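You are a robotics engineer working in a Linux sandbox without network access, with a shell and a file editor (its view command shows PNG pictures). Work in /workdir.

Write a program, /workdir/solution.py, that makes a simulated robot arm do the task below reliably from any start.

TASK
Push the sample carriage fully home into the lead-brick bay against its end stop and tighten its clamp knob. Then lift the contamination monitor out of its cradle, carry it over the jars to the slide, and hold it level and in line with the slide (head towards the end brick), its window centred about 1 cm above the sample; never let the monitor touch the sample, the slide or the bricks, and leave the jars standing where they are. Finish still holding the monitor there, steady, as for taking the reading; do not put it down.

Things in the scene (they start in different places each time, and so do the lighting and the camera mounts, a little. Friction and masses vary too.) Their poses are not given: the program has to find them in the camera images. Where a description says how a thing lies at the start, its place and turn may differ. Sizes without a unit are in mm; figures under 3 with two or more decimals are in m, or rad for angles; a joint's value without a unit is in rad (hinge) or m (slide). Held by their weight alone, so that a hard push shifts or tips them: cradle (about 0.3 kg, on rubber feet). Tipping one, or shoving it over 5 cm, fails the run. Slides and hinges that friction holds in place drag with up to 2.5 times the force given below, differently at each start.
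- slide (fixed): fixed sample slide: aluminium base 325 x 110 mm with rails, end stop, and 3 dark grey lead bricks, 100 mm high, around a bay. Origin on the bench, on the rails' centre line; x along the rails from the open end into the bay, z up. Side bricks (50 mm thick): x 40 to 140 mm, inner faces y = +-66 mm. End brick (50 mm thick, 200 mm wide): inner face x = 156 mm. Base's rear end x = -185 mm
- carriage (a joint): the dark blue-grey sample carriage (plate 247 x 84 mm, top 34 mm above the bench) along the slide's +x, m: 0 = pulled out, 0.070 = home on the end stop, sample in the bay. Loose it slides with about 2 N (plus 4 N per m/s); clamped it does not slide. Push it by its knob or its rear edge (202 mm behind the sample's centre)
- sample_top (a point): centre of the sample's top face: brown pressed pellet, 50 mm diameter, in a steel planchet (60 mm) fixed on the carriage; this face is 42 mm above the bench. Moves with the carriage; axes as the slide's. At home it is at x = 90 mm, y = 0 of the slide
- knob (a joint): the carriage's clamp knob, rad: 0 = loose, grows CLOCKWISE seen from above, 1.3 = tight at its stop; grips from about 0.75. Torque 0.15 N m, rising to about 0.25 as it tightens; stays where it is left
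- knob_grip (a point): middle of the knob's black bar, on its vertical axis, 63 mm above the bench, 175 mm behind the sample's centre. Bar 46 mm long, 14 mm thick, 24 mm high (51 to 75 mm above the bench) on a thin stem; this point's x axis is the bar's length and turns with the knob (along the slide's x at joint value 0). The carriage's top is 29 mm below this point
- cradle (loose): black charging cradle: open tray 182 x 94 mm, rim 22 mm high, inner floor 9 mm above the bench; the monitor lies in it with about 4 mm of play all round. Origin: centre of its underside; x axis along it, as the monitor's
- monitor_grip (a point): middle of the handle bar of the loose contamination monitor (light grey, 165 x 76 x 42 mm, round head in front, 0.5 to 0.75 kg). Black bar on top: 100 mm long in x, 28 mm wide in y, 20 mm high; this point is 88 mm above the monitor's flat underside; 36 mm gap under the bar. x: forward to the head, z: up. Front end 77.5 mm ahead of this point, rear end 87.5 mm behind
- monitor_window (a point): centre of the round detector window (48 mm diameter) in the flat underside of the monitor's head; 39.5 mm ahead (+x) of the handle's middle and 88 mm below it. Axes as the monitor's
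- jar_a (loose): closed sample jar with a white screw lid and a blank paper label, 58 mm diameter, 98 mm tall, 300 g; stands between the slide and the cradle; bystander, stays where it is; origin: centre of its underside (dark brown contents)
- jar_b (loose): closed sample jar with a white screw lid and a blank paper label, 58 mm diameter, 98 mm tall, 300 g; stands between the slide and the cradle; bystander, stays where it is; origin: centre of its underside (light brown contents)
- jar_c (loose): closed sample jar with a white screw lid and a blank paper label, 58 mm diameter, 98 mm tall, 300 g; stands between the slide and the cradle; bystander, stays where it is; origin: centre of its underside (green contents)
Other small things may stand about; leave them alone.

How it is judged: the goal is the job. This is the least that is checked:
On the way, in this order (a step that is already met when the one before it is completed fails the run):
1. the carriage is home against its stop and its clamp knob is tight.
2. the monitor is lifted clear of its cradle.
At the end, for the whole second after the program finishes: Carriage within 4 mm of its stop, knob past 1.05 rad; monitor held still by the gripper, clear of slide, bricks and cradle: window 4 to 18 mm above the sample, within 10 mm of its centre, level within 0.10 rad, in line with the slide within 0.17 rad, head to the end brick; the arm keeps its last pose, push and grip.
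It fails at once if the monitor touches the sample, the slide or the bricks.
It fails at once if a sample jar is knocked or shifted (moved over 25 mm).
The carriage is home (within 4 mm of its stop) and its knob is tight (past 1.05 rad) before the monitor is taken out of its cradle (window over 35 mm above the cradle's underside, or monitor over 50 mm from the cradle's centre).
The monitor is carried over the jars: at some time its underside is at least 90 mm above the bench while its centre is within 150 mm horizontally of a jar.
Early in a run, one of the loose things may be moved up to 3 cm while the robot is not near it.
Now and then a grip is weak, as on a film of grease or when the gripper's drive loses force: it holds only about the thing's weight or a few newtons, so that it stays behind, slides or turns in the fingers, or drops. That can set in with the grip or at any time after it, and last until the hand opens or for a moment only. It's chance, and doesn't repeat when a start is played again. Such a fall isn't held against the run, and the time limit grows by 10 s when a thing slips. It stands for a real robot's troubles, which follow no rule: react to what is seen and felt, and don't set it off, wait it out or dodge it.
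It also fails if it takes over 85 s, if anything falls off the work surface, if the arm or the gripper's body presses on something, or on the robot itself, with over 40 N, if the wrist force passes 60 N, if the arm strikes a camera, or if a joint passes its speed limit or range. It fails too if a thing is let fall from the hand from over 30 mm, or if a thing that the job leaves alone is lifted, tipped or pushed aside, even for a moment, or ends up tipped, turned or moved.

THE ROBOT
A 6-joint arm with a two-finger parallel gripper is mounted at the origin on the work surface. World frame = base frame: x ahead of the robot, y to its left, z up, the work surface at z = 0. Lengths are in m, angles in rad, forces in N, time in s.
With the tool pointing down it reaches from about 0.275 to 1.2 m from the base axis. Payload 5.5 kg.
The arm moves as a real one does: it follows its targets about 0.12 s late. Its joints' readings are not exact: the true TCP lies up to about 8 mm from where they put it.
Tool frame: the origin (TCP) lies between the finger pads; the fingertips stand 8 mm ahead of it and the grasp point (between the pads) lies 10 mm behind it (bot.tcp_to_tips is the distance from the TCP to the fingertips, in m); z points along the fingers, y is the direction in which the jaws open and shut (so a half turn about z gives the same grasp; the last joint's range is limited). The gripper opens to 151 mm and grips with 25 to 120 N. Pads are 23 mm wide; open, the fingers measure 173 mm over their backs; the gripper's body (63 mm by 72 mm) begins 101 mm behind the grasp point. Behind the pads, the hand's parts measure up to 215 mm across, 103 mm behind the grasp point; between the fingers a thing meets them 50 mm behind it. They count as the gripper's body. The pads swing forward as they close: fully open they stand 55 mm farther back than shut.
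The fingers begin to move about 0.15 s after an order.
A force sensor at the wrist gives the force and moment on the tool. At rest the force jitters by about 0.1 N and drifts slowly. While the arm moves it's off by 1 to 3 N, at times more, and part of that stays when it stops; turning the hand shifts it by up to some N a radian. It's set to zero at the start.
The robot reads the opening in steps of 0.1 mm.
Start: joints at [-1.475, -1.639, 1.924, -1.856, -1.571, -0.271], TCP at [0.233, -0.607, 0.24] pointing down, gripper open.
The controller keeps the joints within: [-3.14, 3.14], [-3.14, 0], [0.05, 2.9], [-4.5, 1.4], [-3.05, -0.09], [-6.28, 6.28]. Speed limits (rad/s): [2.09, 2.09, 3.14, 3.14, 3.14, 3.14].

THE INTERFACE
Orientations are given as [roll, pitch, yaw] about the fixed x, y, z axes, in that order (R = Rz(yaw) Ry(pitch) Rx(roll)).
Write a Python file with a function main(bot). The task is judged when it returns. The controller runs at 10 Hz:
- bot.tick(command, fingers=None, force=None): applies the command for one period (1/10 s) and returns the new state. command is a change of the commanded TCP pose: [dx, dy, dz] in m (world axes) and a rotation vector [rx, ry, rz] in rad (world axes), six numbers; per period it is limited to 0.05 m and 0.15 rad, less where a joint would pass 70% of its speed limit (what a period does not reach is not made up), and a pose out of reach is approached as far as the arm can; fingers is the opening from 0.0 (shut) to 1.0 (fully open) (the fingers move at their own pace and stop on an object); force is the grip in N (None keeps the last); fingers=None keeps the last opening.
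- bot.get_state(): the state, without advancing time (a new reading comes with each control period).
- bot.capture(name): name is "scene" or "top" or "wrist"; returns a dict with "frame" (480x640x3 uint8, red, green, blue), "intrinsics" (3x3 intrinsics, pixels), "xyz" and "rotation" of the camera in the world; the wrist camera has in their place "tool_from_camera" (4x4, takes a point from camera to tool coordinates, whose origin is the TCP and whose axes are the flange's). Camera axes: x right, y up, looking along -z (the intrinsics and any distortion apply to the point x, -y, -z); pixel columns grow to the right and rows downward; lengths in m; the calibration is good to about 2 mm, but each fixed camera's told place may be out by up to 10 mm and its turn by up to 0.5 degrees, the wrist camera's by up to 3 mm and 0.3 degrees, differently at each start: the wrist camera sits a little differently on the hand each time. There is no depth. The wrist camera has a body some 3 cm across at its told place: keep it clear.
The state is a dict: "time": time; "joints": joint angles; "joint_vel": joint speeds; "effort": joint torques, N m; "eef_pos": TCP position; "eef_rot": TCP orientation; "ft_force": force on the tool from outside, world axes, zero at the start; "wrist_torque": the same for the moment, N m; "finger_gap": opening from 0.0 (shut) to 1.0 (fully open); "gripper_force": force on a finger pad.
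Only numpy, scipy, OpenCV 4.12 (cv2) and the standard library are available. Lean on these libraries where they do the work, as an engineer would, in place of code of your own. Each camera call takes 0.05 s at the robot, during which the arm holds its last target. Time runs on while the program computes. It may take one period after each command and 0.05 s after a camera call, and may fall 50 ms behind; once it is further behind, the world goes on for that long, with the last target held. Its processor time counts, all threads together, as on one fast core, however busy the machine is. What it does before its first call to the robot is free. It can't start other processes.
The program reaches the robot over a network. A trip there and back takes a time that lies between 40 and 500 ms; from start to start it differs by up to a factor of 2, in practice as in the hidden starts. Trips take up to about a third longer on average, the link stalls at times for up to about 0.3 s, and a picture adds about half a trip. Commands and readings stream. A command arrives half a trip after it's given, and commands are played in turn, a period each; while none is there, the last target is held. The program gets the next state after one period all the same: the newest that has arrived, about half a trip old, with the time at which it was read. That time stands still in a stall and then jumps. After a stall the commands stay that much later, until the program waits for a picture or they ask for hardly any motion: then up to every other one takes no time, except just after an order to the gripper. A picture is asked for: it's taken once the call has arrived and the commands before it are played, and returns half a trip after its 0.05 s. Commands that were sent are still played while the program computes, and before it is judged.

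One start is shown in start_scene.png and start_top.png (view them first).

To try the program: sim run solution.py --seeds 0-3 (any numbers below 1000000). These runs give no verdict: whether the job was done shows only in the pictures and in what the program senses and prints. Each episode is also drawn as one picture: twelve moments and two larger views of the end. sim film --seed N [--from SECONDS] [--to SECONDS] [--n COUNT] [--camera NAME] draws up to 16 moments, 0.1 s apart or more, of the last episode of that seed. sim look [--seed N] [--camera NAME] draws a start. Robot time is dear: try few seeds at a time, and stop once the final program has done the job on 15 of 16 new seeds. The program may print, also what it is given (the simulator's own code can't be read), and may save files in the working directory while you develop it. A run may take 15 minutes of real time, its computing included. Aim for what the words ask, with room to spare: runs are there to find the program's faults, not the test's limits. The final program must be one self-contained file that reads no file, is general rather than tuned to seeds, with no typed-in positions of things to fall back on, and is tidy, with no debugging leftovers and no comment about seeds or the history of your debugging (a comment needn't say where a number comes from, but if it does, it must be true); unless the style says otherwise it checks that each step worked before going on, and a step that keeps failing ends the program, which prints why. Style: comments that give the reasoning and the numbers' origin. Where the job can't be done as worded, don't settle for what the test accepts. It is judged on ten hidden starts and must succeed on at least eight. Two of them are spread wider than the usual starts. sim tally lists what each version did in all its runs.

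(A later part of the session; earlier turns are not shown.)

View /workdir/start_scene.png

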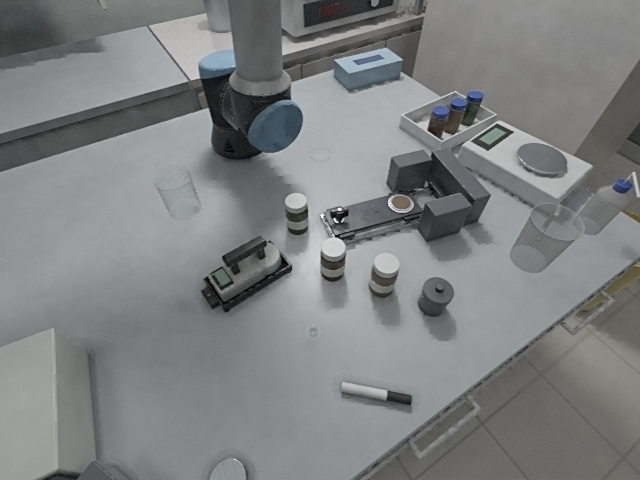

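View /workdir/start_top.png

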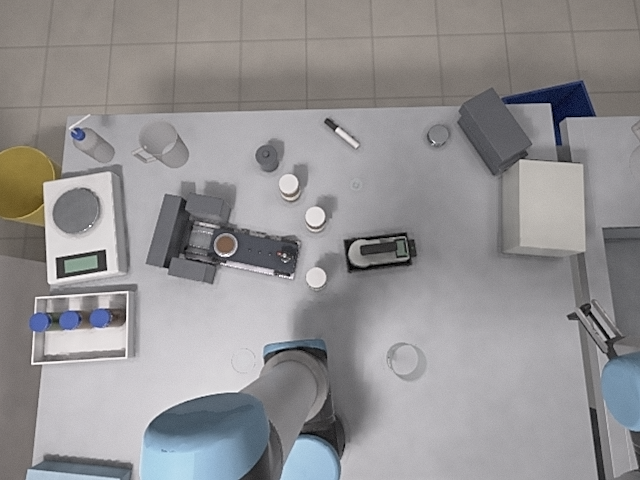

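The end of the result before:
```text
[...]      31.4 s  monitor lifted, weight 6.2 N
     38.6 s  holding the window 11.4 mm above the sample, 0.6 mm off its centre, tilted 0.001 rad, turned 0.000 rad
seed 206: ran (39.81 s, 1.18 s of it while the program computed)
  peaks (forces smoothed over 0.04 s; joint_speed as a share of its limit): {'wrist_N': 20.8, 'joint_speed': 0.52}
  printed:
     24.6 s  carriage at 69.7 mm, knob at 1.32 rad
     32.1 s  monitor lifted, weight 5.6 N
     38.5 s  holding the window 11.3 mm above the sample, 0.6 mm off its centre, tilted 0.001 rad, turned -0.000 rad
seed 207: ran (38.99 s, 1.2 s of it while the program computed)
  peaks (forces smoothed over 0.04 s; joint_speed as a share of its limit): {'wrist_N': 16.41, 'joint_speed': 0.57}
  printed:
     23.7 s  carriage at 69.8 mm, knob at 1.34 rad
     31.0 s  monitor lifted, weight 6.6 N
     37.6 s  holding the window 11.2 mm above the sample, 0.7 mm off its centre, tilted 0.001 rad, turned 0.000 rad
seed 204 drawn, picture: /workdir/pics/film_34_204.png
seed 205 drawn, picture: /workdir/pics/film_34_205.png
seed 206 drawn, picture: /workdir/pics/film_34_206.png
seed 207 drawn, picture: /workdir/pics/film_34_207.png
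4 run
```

```bash
cd /workdir; sim run solution.py --seeds 208-211; sim run solution.py --seeds 212-215; python3 - <<'E'
import cv2,glob,numpy as np
for name,rng in (('m.png',range(200,208)),('m2.png',range(208,216))):
    ims=[cv2.resize(cv2.imread(glob.glob(f'pics/film_*_{s}.png')[0])[675:],None,fx=.85,fy=.85) for s in rng]
    cv2.imwrite(name,np.vstack([np.hstack(ims[i:i+2]) for i in range(0,8,2)]))
E
```

View /workdir/m.png

View /workdir/m2.png

```text
seed 208: ran (38.08 s, 0.97 s of it while the program computed)
  peaks (forces smoothed over 0.04 s; joint_speed as a share of its limit): {'wrist_N': 17.42, 'joint_speed': 0.56}
  printed:
     23.1 s  carriage at 70.0 mm, knob at 1.33 rad
     30.6 s  monitor lifted, weight 5.9 N
     36.7 s  holding the window 11.5 mm above the sample, 0.7 mm off its centre, tilted 0.001 rad, turned 0.000 rad
seed 209: ran (37.32 s, 1.07 s of it while the program computed)
  peaks (forces smoothed over 0.04 s; joint_speed as a share of its limit): {'wrist_N': 19.44, 'joint_speed': 0.56}
  printed:
     21.9 s  carriage at 69.7 mm, knob at 1.33 rad
     29.1 s  monitor lifted, weight 5.4 N
     35.9 s  holding the window 11.3 mm above the sample, 0.5 mm off its centre, tilted 0.001 rad, turned -0.001 rad
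seed 210: ran (35.28 s, 1.11 s of it while the program computed)
  peaks (forces smoothed over 0.04 s; joint_speed as a share of its limit): {'wrist_N': 18.03, 'joint_speed': 0.53}
  printed:
     20.9 s  carriage at 69.6 mm, knob at 1.33 rad
     27.5 s  monitor lifted, weight 7.4 N
     34.0 s  holding the window 11.3 mm above the sample, 0.8 mm off its centre, tilted 0.001 rad, turned 0.000 rad
seed 211: ran (40.26 s, 1.02 s of it while the program computed)
  peaks (forces smoothed over 0.04 s; joint_speed as a share of its limit): {'wrist_N': 19.79, 'joint_speed': 0.52}
  printed:
     23.5 s  carriage at 69.9 mm, knob at 1.32 rad
     31.2 s  monitor lifted, weight 5.6 N
     38.9 s  holding the window 11.5 mm above the sample, 0.6 mm off its centre, tilted 0.001 rad, turned -0.000 rad
seed 208 drawn, picture: /workdir/pics/film_38_208.png
seed 209 drawn, picture: /workdir/pics/film_38_209.png
seed 210 drawn, picture: /workdir/pics/film_38_210.png
seed 211 drawn, picture: /workdir/pics/film_38_211.png
4 run
seed 212: ran (37.88 s, 1.2 s of it while the program computed)
  peaks (forces smoothed over 0.04 s; joint_speed as a share of its limit): {'wrist_N': 20.24, 'joint_speed': 0.57}
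  printed:
     22.4 s  carriage at 69.9 mm, knob at 1.32 rad
     29.7 s  monitor lifted, weight 5.2 N
     36.5 s  holding the window 11.4 mm above the sample, 0.7 mm off its centre, tilted 0.001 rad, turned 0.000 rad
seed 213: ran (35.65 s, 1.36 s of it while the program computed)
  peaks (forces smoothed over 0.04 s; joint_speed as a share of its limit): {'wrist_N': 15.46, 'joint_speed': 0.58}
  printed:
     21.0 s  carriage at 69.8 mm, knob at 1.33 rad
     27.8 s  monitor lifted, weight 5.6 N
     34.3 s  holding the window 11.4 mm above the sample, 0.6 mm off its centre, tilted 0.001 rad, turned -0.000 rad
seed 214: ran (39.83 s, 1.22 s of it while the program computed)
  peaks (forces smoothed over 0.04 s; joint_speed as a share of its limit): {'wrist_N': 19.77, 'joint_speed': 0.45}
  printed:
     23.5 s  carriage at 70.1 mm, knob at 1.33 rad
     31.3 s  monitor lifted, weight 4.9 N
     38.5 s  holding the window 11.3 mm above the sample, 0.6 mm off its centre, tilted 0.001 rad, turned 0.000 rad
seed 215: ran (39.94 s, 1.18 s of it while the program computed)
  peaks (forces smoothed over 0.04 s; joint_speed as a share of its limit): {'wrist_N': 18.81, 'joint_speed': 0.46}
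  printed:
     23.9 s  carriage at 69.8 mm, knob at 1.33 rad
     31.4 s  monitor lifted, weight 6.4 N
     38.6 s  holding the window 11.4 mm above the sample, 0.8 mm off its centre, tilted 0.001 rad, turned -0.000 rad
seed 212 drawn, picture: /workdir/pics/film_42_212.png
seed 213 drawn, picture: /workdir/pics/film_42_213.png
seed 214 drawn, picture: /workdir/pics/film_42_214.png
seed 215 drawn, picture: /workdir/pics/film_42_215.png
4 run
```

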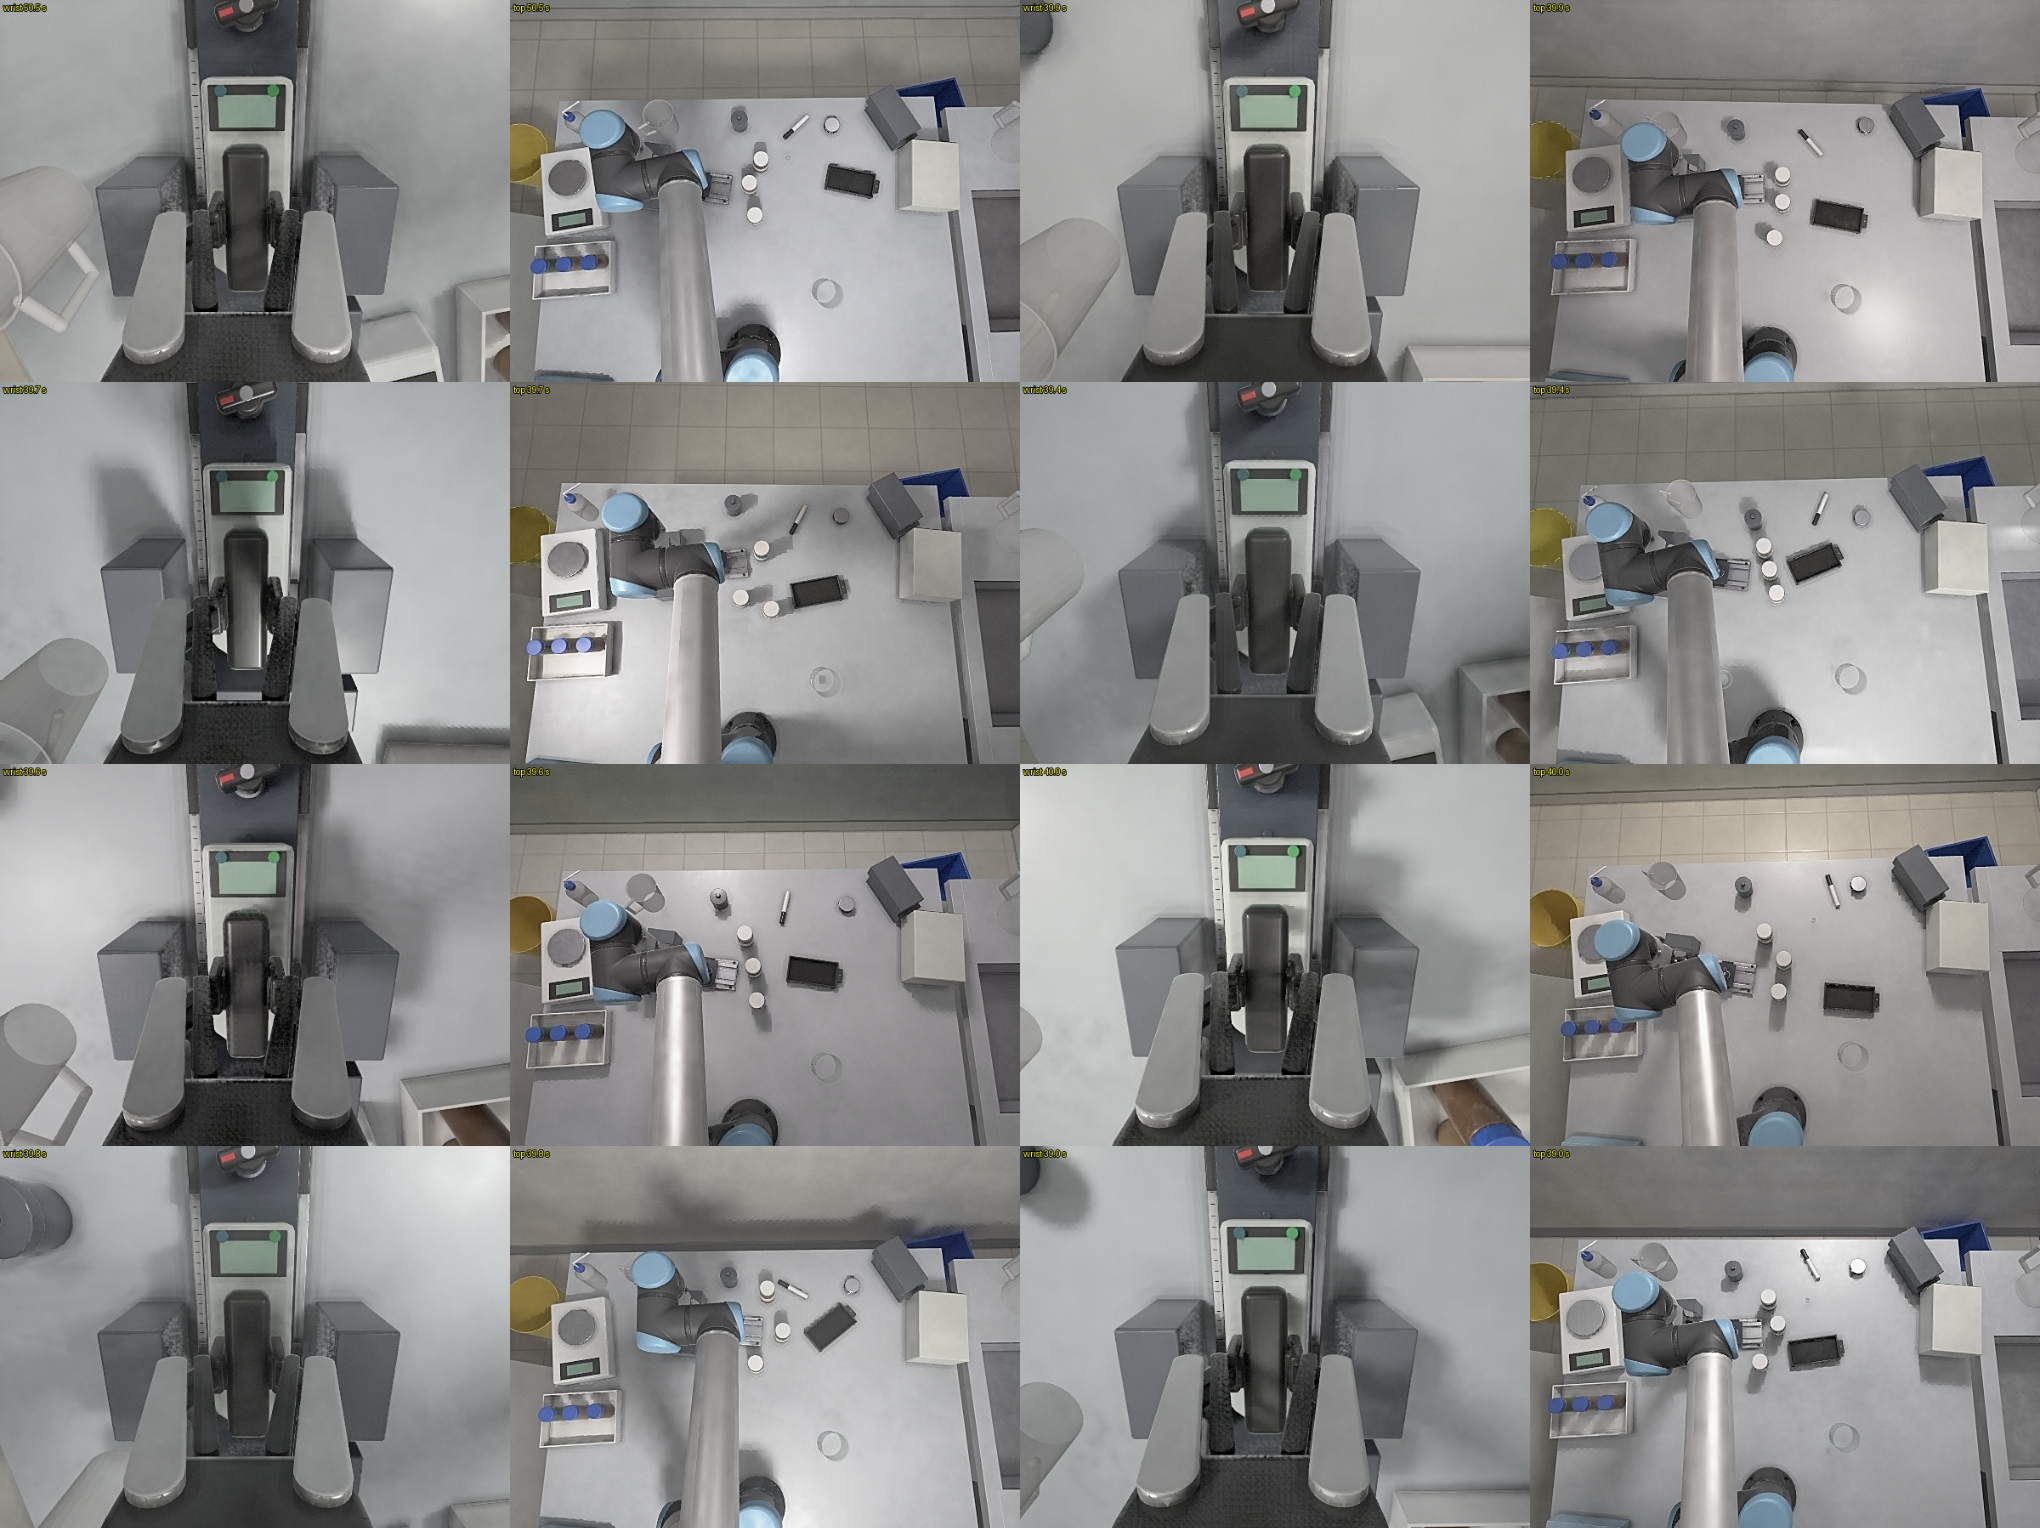

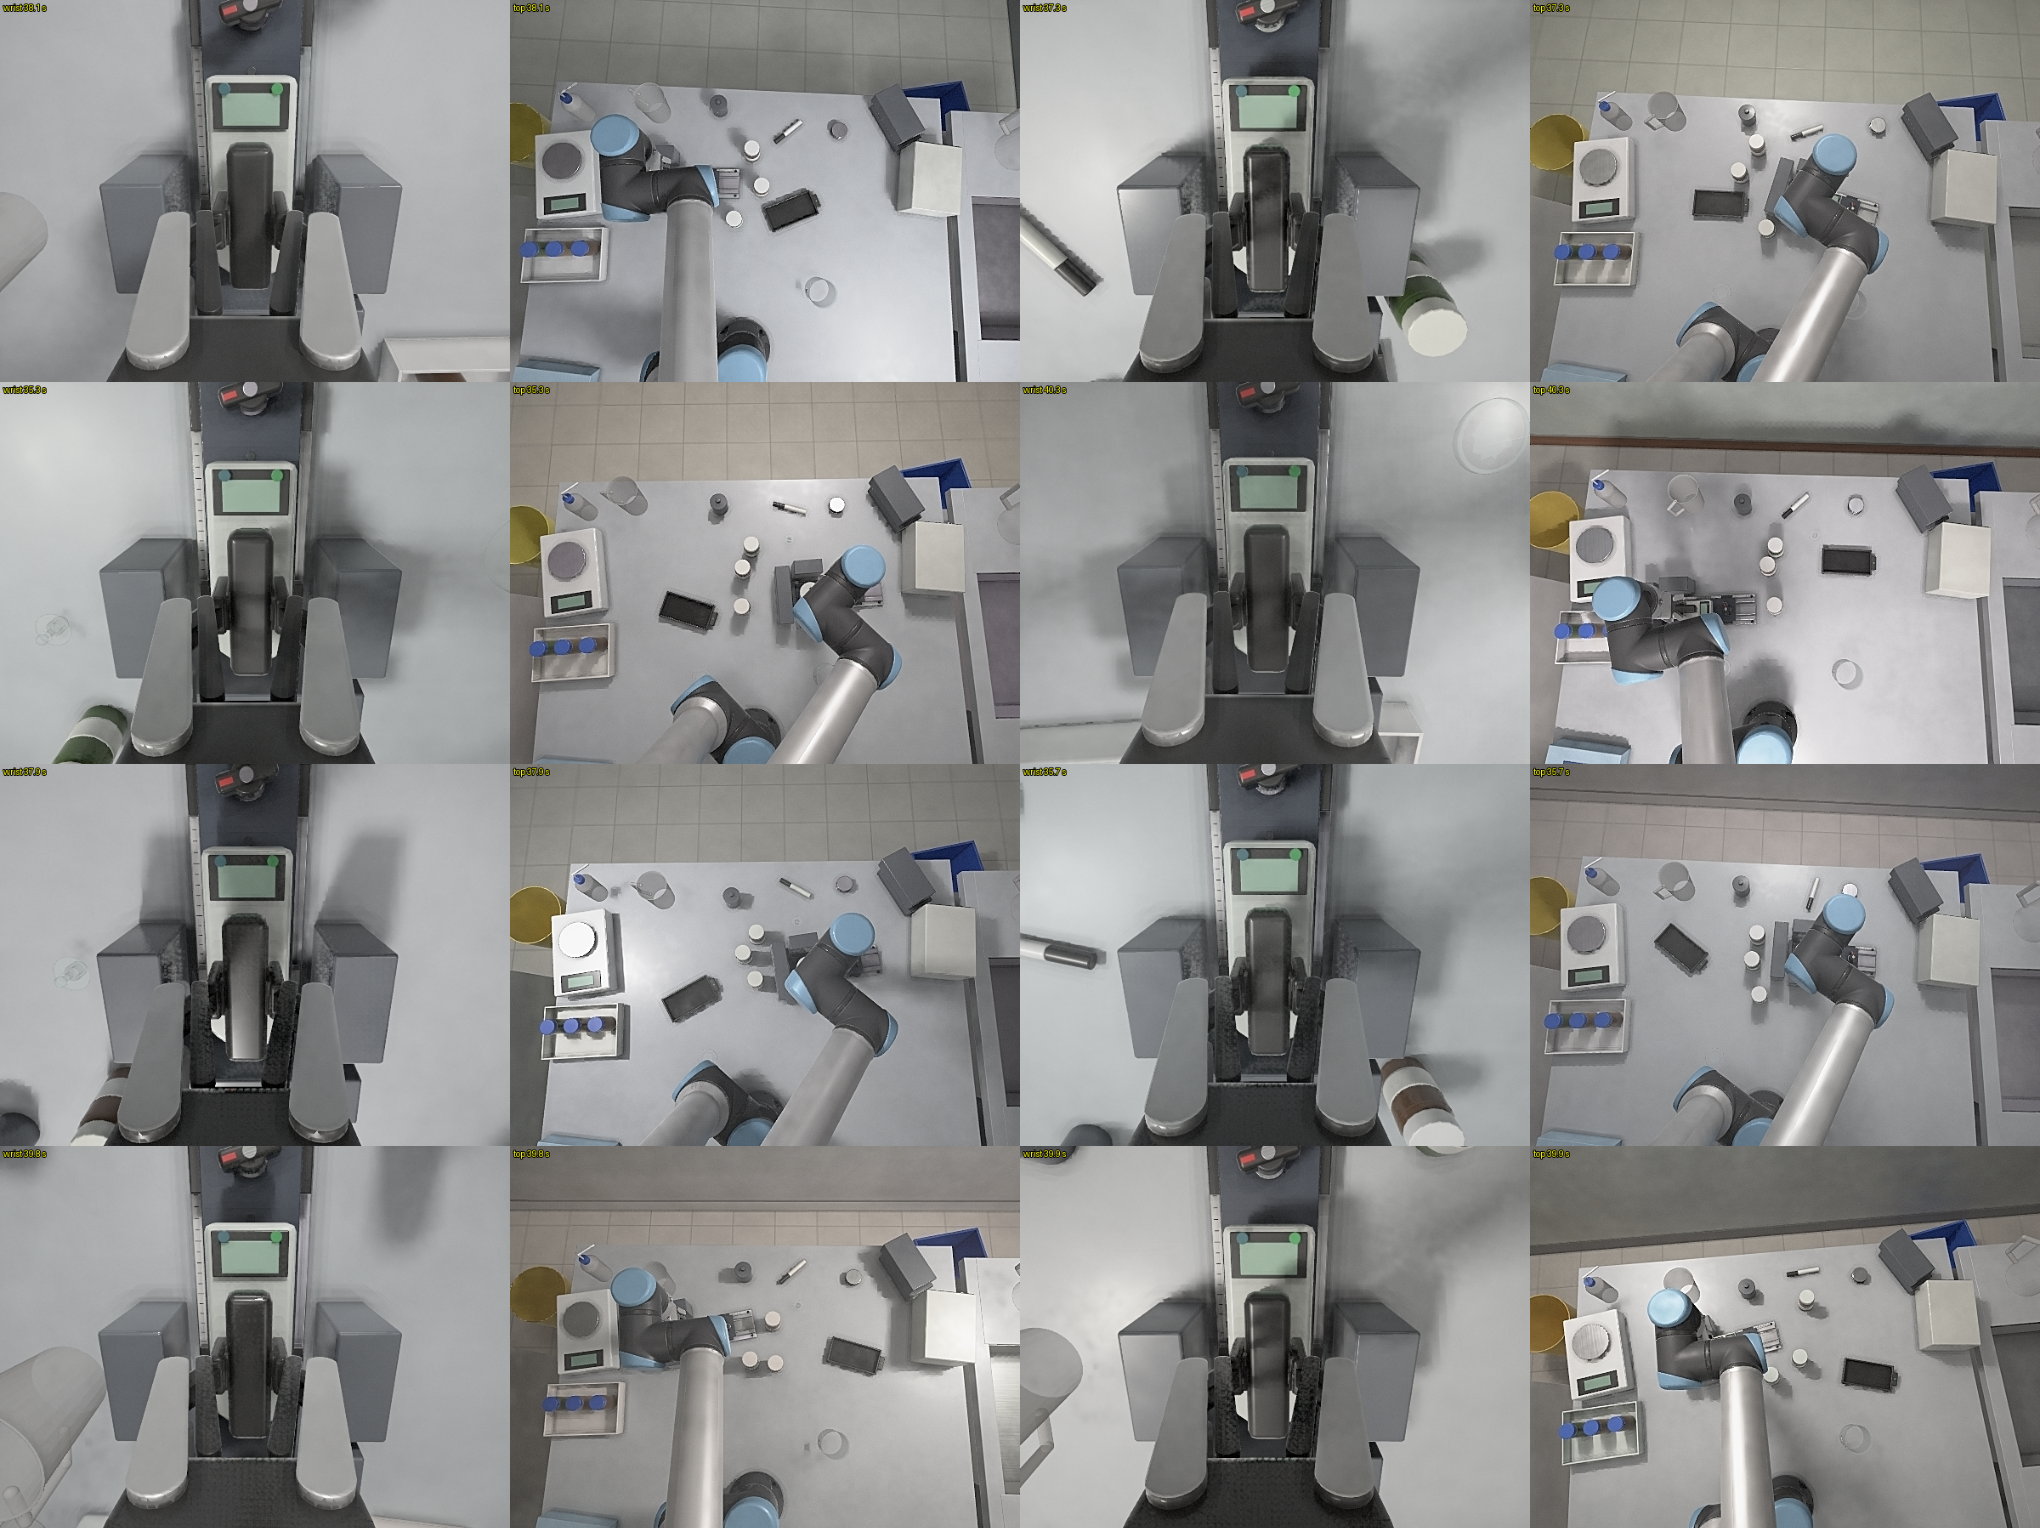

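```bash
cd /workdir; grep -n -i "dbg\|seed\|pickle\|open(\|TODO" solution.py; awk 'length>100' solution.py; wc -l solution.py; sed -n 1,160p solution.py; sim tally
```

```text
961 solution.py
"""Clamp the sample carriage in its bay, then hold the contamination monitor over the sample.

The top camera finds things roughly. The wrist camera then fits 3-D outlines to them, so that
places are measured in the arm's own, slightly wrong, coordinates. The knob is worked under force
control. The monitor is watched in the fingers, and is taken afresh if it slips or falls.
"""
from collections import namedtuple

import cv2
import numpy as np
from scipy.optimize import least_squares
from scipy.spatial.transform import Rotation

cv2.setNumThreads(1)  # all threads' processor time counts, so more of them gain nothing

# ---------------------------------------------------------------- geometry

UP = np.array([0.0, 0.0, 1.0])
FLIP = np.diag([1.0, -1.0, -1.0, 1.0])  # half a turn about x


def pose(xyz=(0, 0, 0), rotvec=(0, 0, 0)):
    T = np.eye(4)
    T[:3, :3] = cv2.Rodrigues(np.array(rotvec, float))[0]
    T[:3, 3] = xyz
    return T


def pose_rpy(xyz, rpy):
    return pose(xyz, Rotation.from_euler("xyz", rpy).as_rotvec())


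def flat(x, y, z, yaw):
    return pose((x, y, z), (0, 0, yaw))


def apply(T, points):
    return np.asarray(points) @ T[:3, :3].T + T[:3, 3]


def yaw_of(T):
    return np.arctan2(T[1, 0], T[0, 0])


def tilt_of(T):
    return np.arccos(np.clip(T[2, 2], -1, 1))


def wrap(angle):
    return (angle + np.pi) % (2 * np.pi) - np.pi


inv = np.linalg.inv

# ---------------------------------------------------------------- models
# A model is a list of convex parts, the uppermost first. Sizes are in mm. They are the
# task's, except those marked "measured", which were taken from wrist-camera pictures.
# `key` weighs R, G, B so that the part is brighter than what surrounds it; EITHER is for
# outlines whose contrast depends on the light, None for parts that only hide others.

Part = namedtuple("Part", "body corners rounding key")
LIGHT, DARK = (0.33, 0.33, 0.33), (-0.33, -0.33, -0.33)
REDDISH = (1.0, 0.0, -1.0)
EITHER = "either"


def box(body, xs, ys, zs, key, rounding=0.0):
    """A box with rounded edges, or a flat rectangle if zs holds a single height."""
    def inset(span):
        return span if len(span) == 1 else (span[0] + rounding, span[1] - rounding)
    corners = [(x, y, z) for x in inset(xs) for y in inset(ys) for z in inset(zs)]
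    return Part(body, np.array(corners) / 1000, rounding / 1000, key)


def disc(body, x, y, z, radius, key, rounding=0.0):
    turn = np.linspace(0, 2 * np.pi, 32, endpoint=False)
    r = radius - rounding
    corners = np.c_[x + r * np.cos(turn), y + r * np.sin(turn), np.full(32, z - rounding)]
    return Part(body, corners / 1000, rounding / 1000, key)


# The carriage's frame lies on the bench under the sample's centre, the knob's under its axis.
BRICKS = [  # the rounding of their edges is measured
    box("slide", (40, 140), (66, 116), (0, 100), EITHER, 2.5),
    box("slide", (40, 140), (-116, -66), (0, 100), EITHER, 2.5),
    box("slide", (156, 206), (-100, 100), (0, 100), EITHER, 2.5),
]
CARRIAGE = [
    disc("knob", 0, 0, 76, 5.3, LIGHT),  # bright cap, measured
    box("knob", (10, 20), (-2.5, 2.5), (75.5,), REDDISH),  # red pointer, measured
    box("knob", (-23, 23), (-12, 12), (34, 75), None),
    disc("carriage", 0, 0, 42, 25, REDDISH),  # the sample
    box("carriage", (-202, 45), (-42, 42), (34,), DARK),
]
SLIDE = BRICKS + CARRIAGE
# The monitor's frame is its grip point. Its outlines are measured: the task's sizes, adjusted
# by a joint fit to ten pictures.
DISPLAY = box("monitor", (-75.9, -53.5), (-20.3, 20.3), (-42.6,), LIGHT)
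BAR = box("monitor", (-50, 50), (-13.7, 13.7), (-10, 10), DARK, 6)
# When the monitor leans forward, the foot of the bar's black rear post shows beyond the bar.
POST = box("monitor", (-41.5, -26), (-9, 9), (-46,), DARK, 6)
MONITOR = [
    BAR._replace(corners=np.vstack([BAR.corners, POST.corners])),
    disc("monitor", -79, 18.5, -41, 4, None),  # buttons
    disc("monitor", -79, -18.5, -41, 4, None),
    DISPLAY,
    box("monitor", (-82.8, -51.1), (-26.9, 26.9), (-42.6,), DARK),  # the display's black frame
    box("monitor", (-88.1, 25), (-33.4, 33.4), (-81, -46), LIGHT, 7.5),  # body
    disc("monitor", 39.3, 0, -46, 38.1, LIGHT, 4),  # head
]


def patch(xs, ys, z, colour, step):
    """Points (x, y, z in mm, R, G, B) that cover a rectangle of roughly known colour."""
    def spread(span):
        return np.linspace(*span, int(abs(span[1] - span[0]) / step) + 1)
    return [(x, y, z, *colour) for x in spread(xs) for y in spread(ys)]


def ring(x, z, radius, colour, count, arc=np.pi):
    return [(x + radius * np.cos(a), radius * np.sin(a), z, *colour)
            for a in np.linspace(-arc, arc, count, endpoint=arc < np.pi)]


# For the first, rough search each thing is a cloud of coloured points, z above the bench.
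# The colours are read from pictures; only their contrast matters, as the score is a correlation.
BENCH, BLACK, PALE = (175, 175, 178), (50, 50, 50), (190, 192, 185)
CARRIAGE_LOOK = np.array(
    ring(0, 42, 8, (150, 105, 80), 8) + ring(0, 42, 18, (150, 105, 80), 16)
    + ring(0, 42, 29, (185, 185, 185), 16)
    + patch((-150, -45), (-32, 32), 34, (70, 72, 85), 15)
    + patch((-180, -30), (-72, -72), 0, BENCH, 15) + patch((-180, -30), (72, 72), 0, BENCH, 15))
MONITOR_LOOK = np.array(
    patch((-42, 42), (-8, 8), 107, BLACK, 8)
    + patch((-44, 20), (-28, -28), 50, PALE, 8) + patch((-44, 20), (28, 28), 50, PALE, 8)
    + ring(39.5, 50, 33, PALE, 15, arc=1.9)
    + patch((-72, -60), (-16, 16), 54, (130, 165, 140), 6))
CRADLE_LOOK = np.array(
    patch((-88, 80), (-42, -42), 22, BLACK, 14) + patch((-88, 80), (42, 42), 22, BLACK, 14)
    + patch((83, 83), (-30, 30), 22, BLACK, 14))
JAR_LOOK = np.array(
    ring(0, 98, 10, (235, 235, 230), 6) + ring(0, 98, 22, (235, 235, 230), 12)
    + ring(0, 98, 36, (150, 150, 150), 18))

# ---------------------------------------------------------------- vision


class View:
    """A picture and the camera that took it (camera axes as OpenCV's)."""

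    def __init__(self, shot, camera, hidden=None):
        self.image = shot["frame"].astype(np.float32)
        self.K = np.asarray(shot["intrinsics"])
        self.from_world = inv(camera @ FLIP)
        self.hidden = np.zeros(self.image.shape[:2], np.uint8)
        for corners in hidden or ():
            hull = cv2.convexHull(self.project(corners)[0].astype(np.int32))
            cv2.fillConvexPoly(self.hidden, hull, 1)

    def project(self, points):
version 1, probe.py: 1 runs, on seeds 0; peak wrist force 1 N, highest fall 0 mm, largest shift of a thing to be left alone 0 mm
version 2, probe.py: 2 runs, on seeds 0-1; peak wrist force 3 N, highest fall 0 mm, largest shift of a thing to be left alone 0 mm
version 3, devrun.py: 1 runs, on seeds 0; peak wrist force 60 N, highest fall 0 mm, largest shift of a thing to be left alone 0 mm
version 4, devrun.py: 1 runs, on seeds 0; peak wrist force 20 N, highest fall 0 mm, largest shift of a thing to be left alone 0 mm
version 5, devrun.py: 3 runs, on seeds 1-3; peak wrist force 24 N, highest fall 0 mm, largest shift of a thing to be left alone 0 mm
version 6, devrun.py: 2 runs, on seeds 4-5; peak wrist force 27 N, highest fall 93 mm, largest shift of a thing to be left alone 6 mm
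version 7, devrun.py: 3 runs, on seeds 6-8; peak wrist force 19 N, highest fall 88 mm, largest shift of a thing to be left alone 0 mm
version 8, devrun.py: 3 runs, on seeds 7,9-10; peak wrist force 20 N, highest fall 104 mm, largest shift of a thing to be left alone 0 mm
version 9, devrun.py: 1 runs, on seeds 11; peak wrist force 19 N, highest fall 0 mm, largest shift of a thing to be left alone 0 mm
version 10, solution.py: 8 runs, on seeds 100-107; peak wrist force 62 N, highest fall 0 mm, largest shift of a thing to be left alone 0 mm
version 11, solution.py as it stands: 17 runs, on seeds 102,200-215; peak wrist force 21 N, highest fall 0 mm, largest shift of a thing to be left alone 0 mm
```

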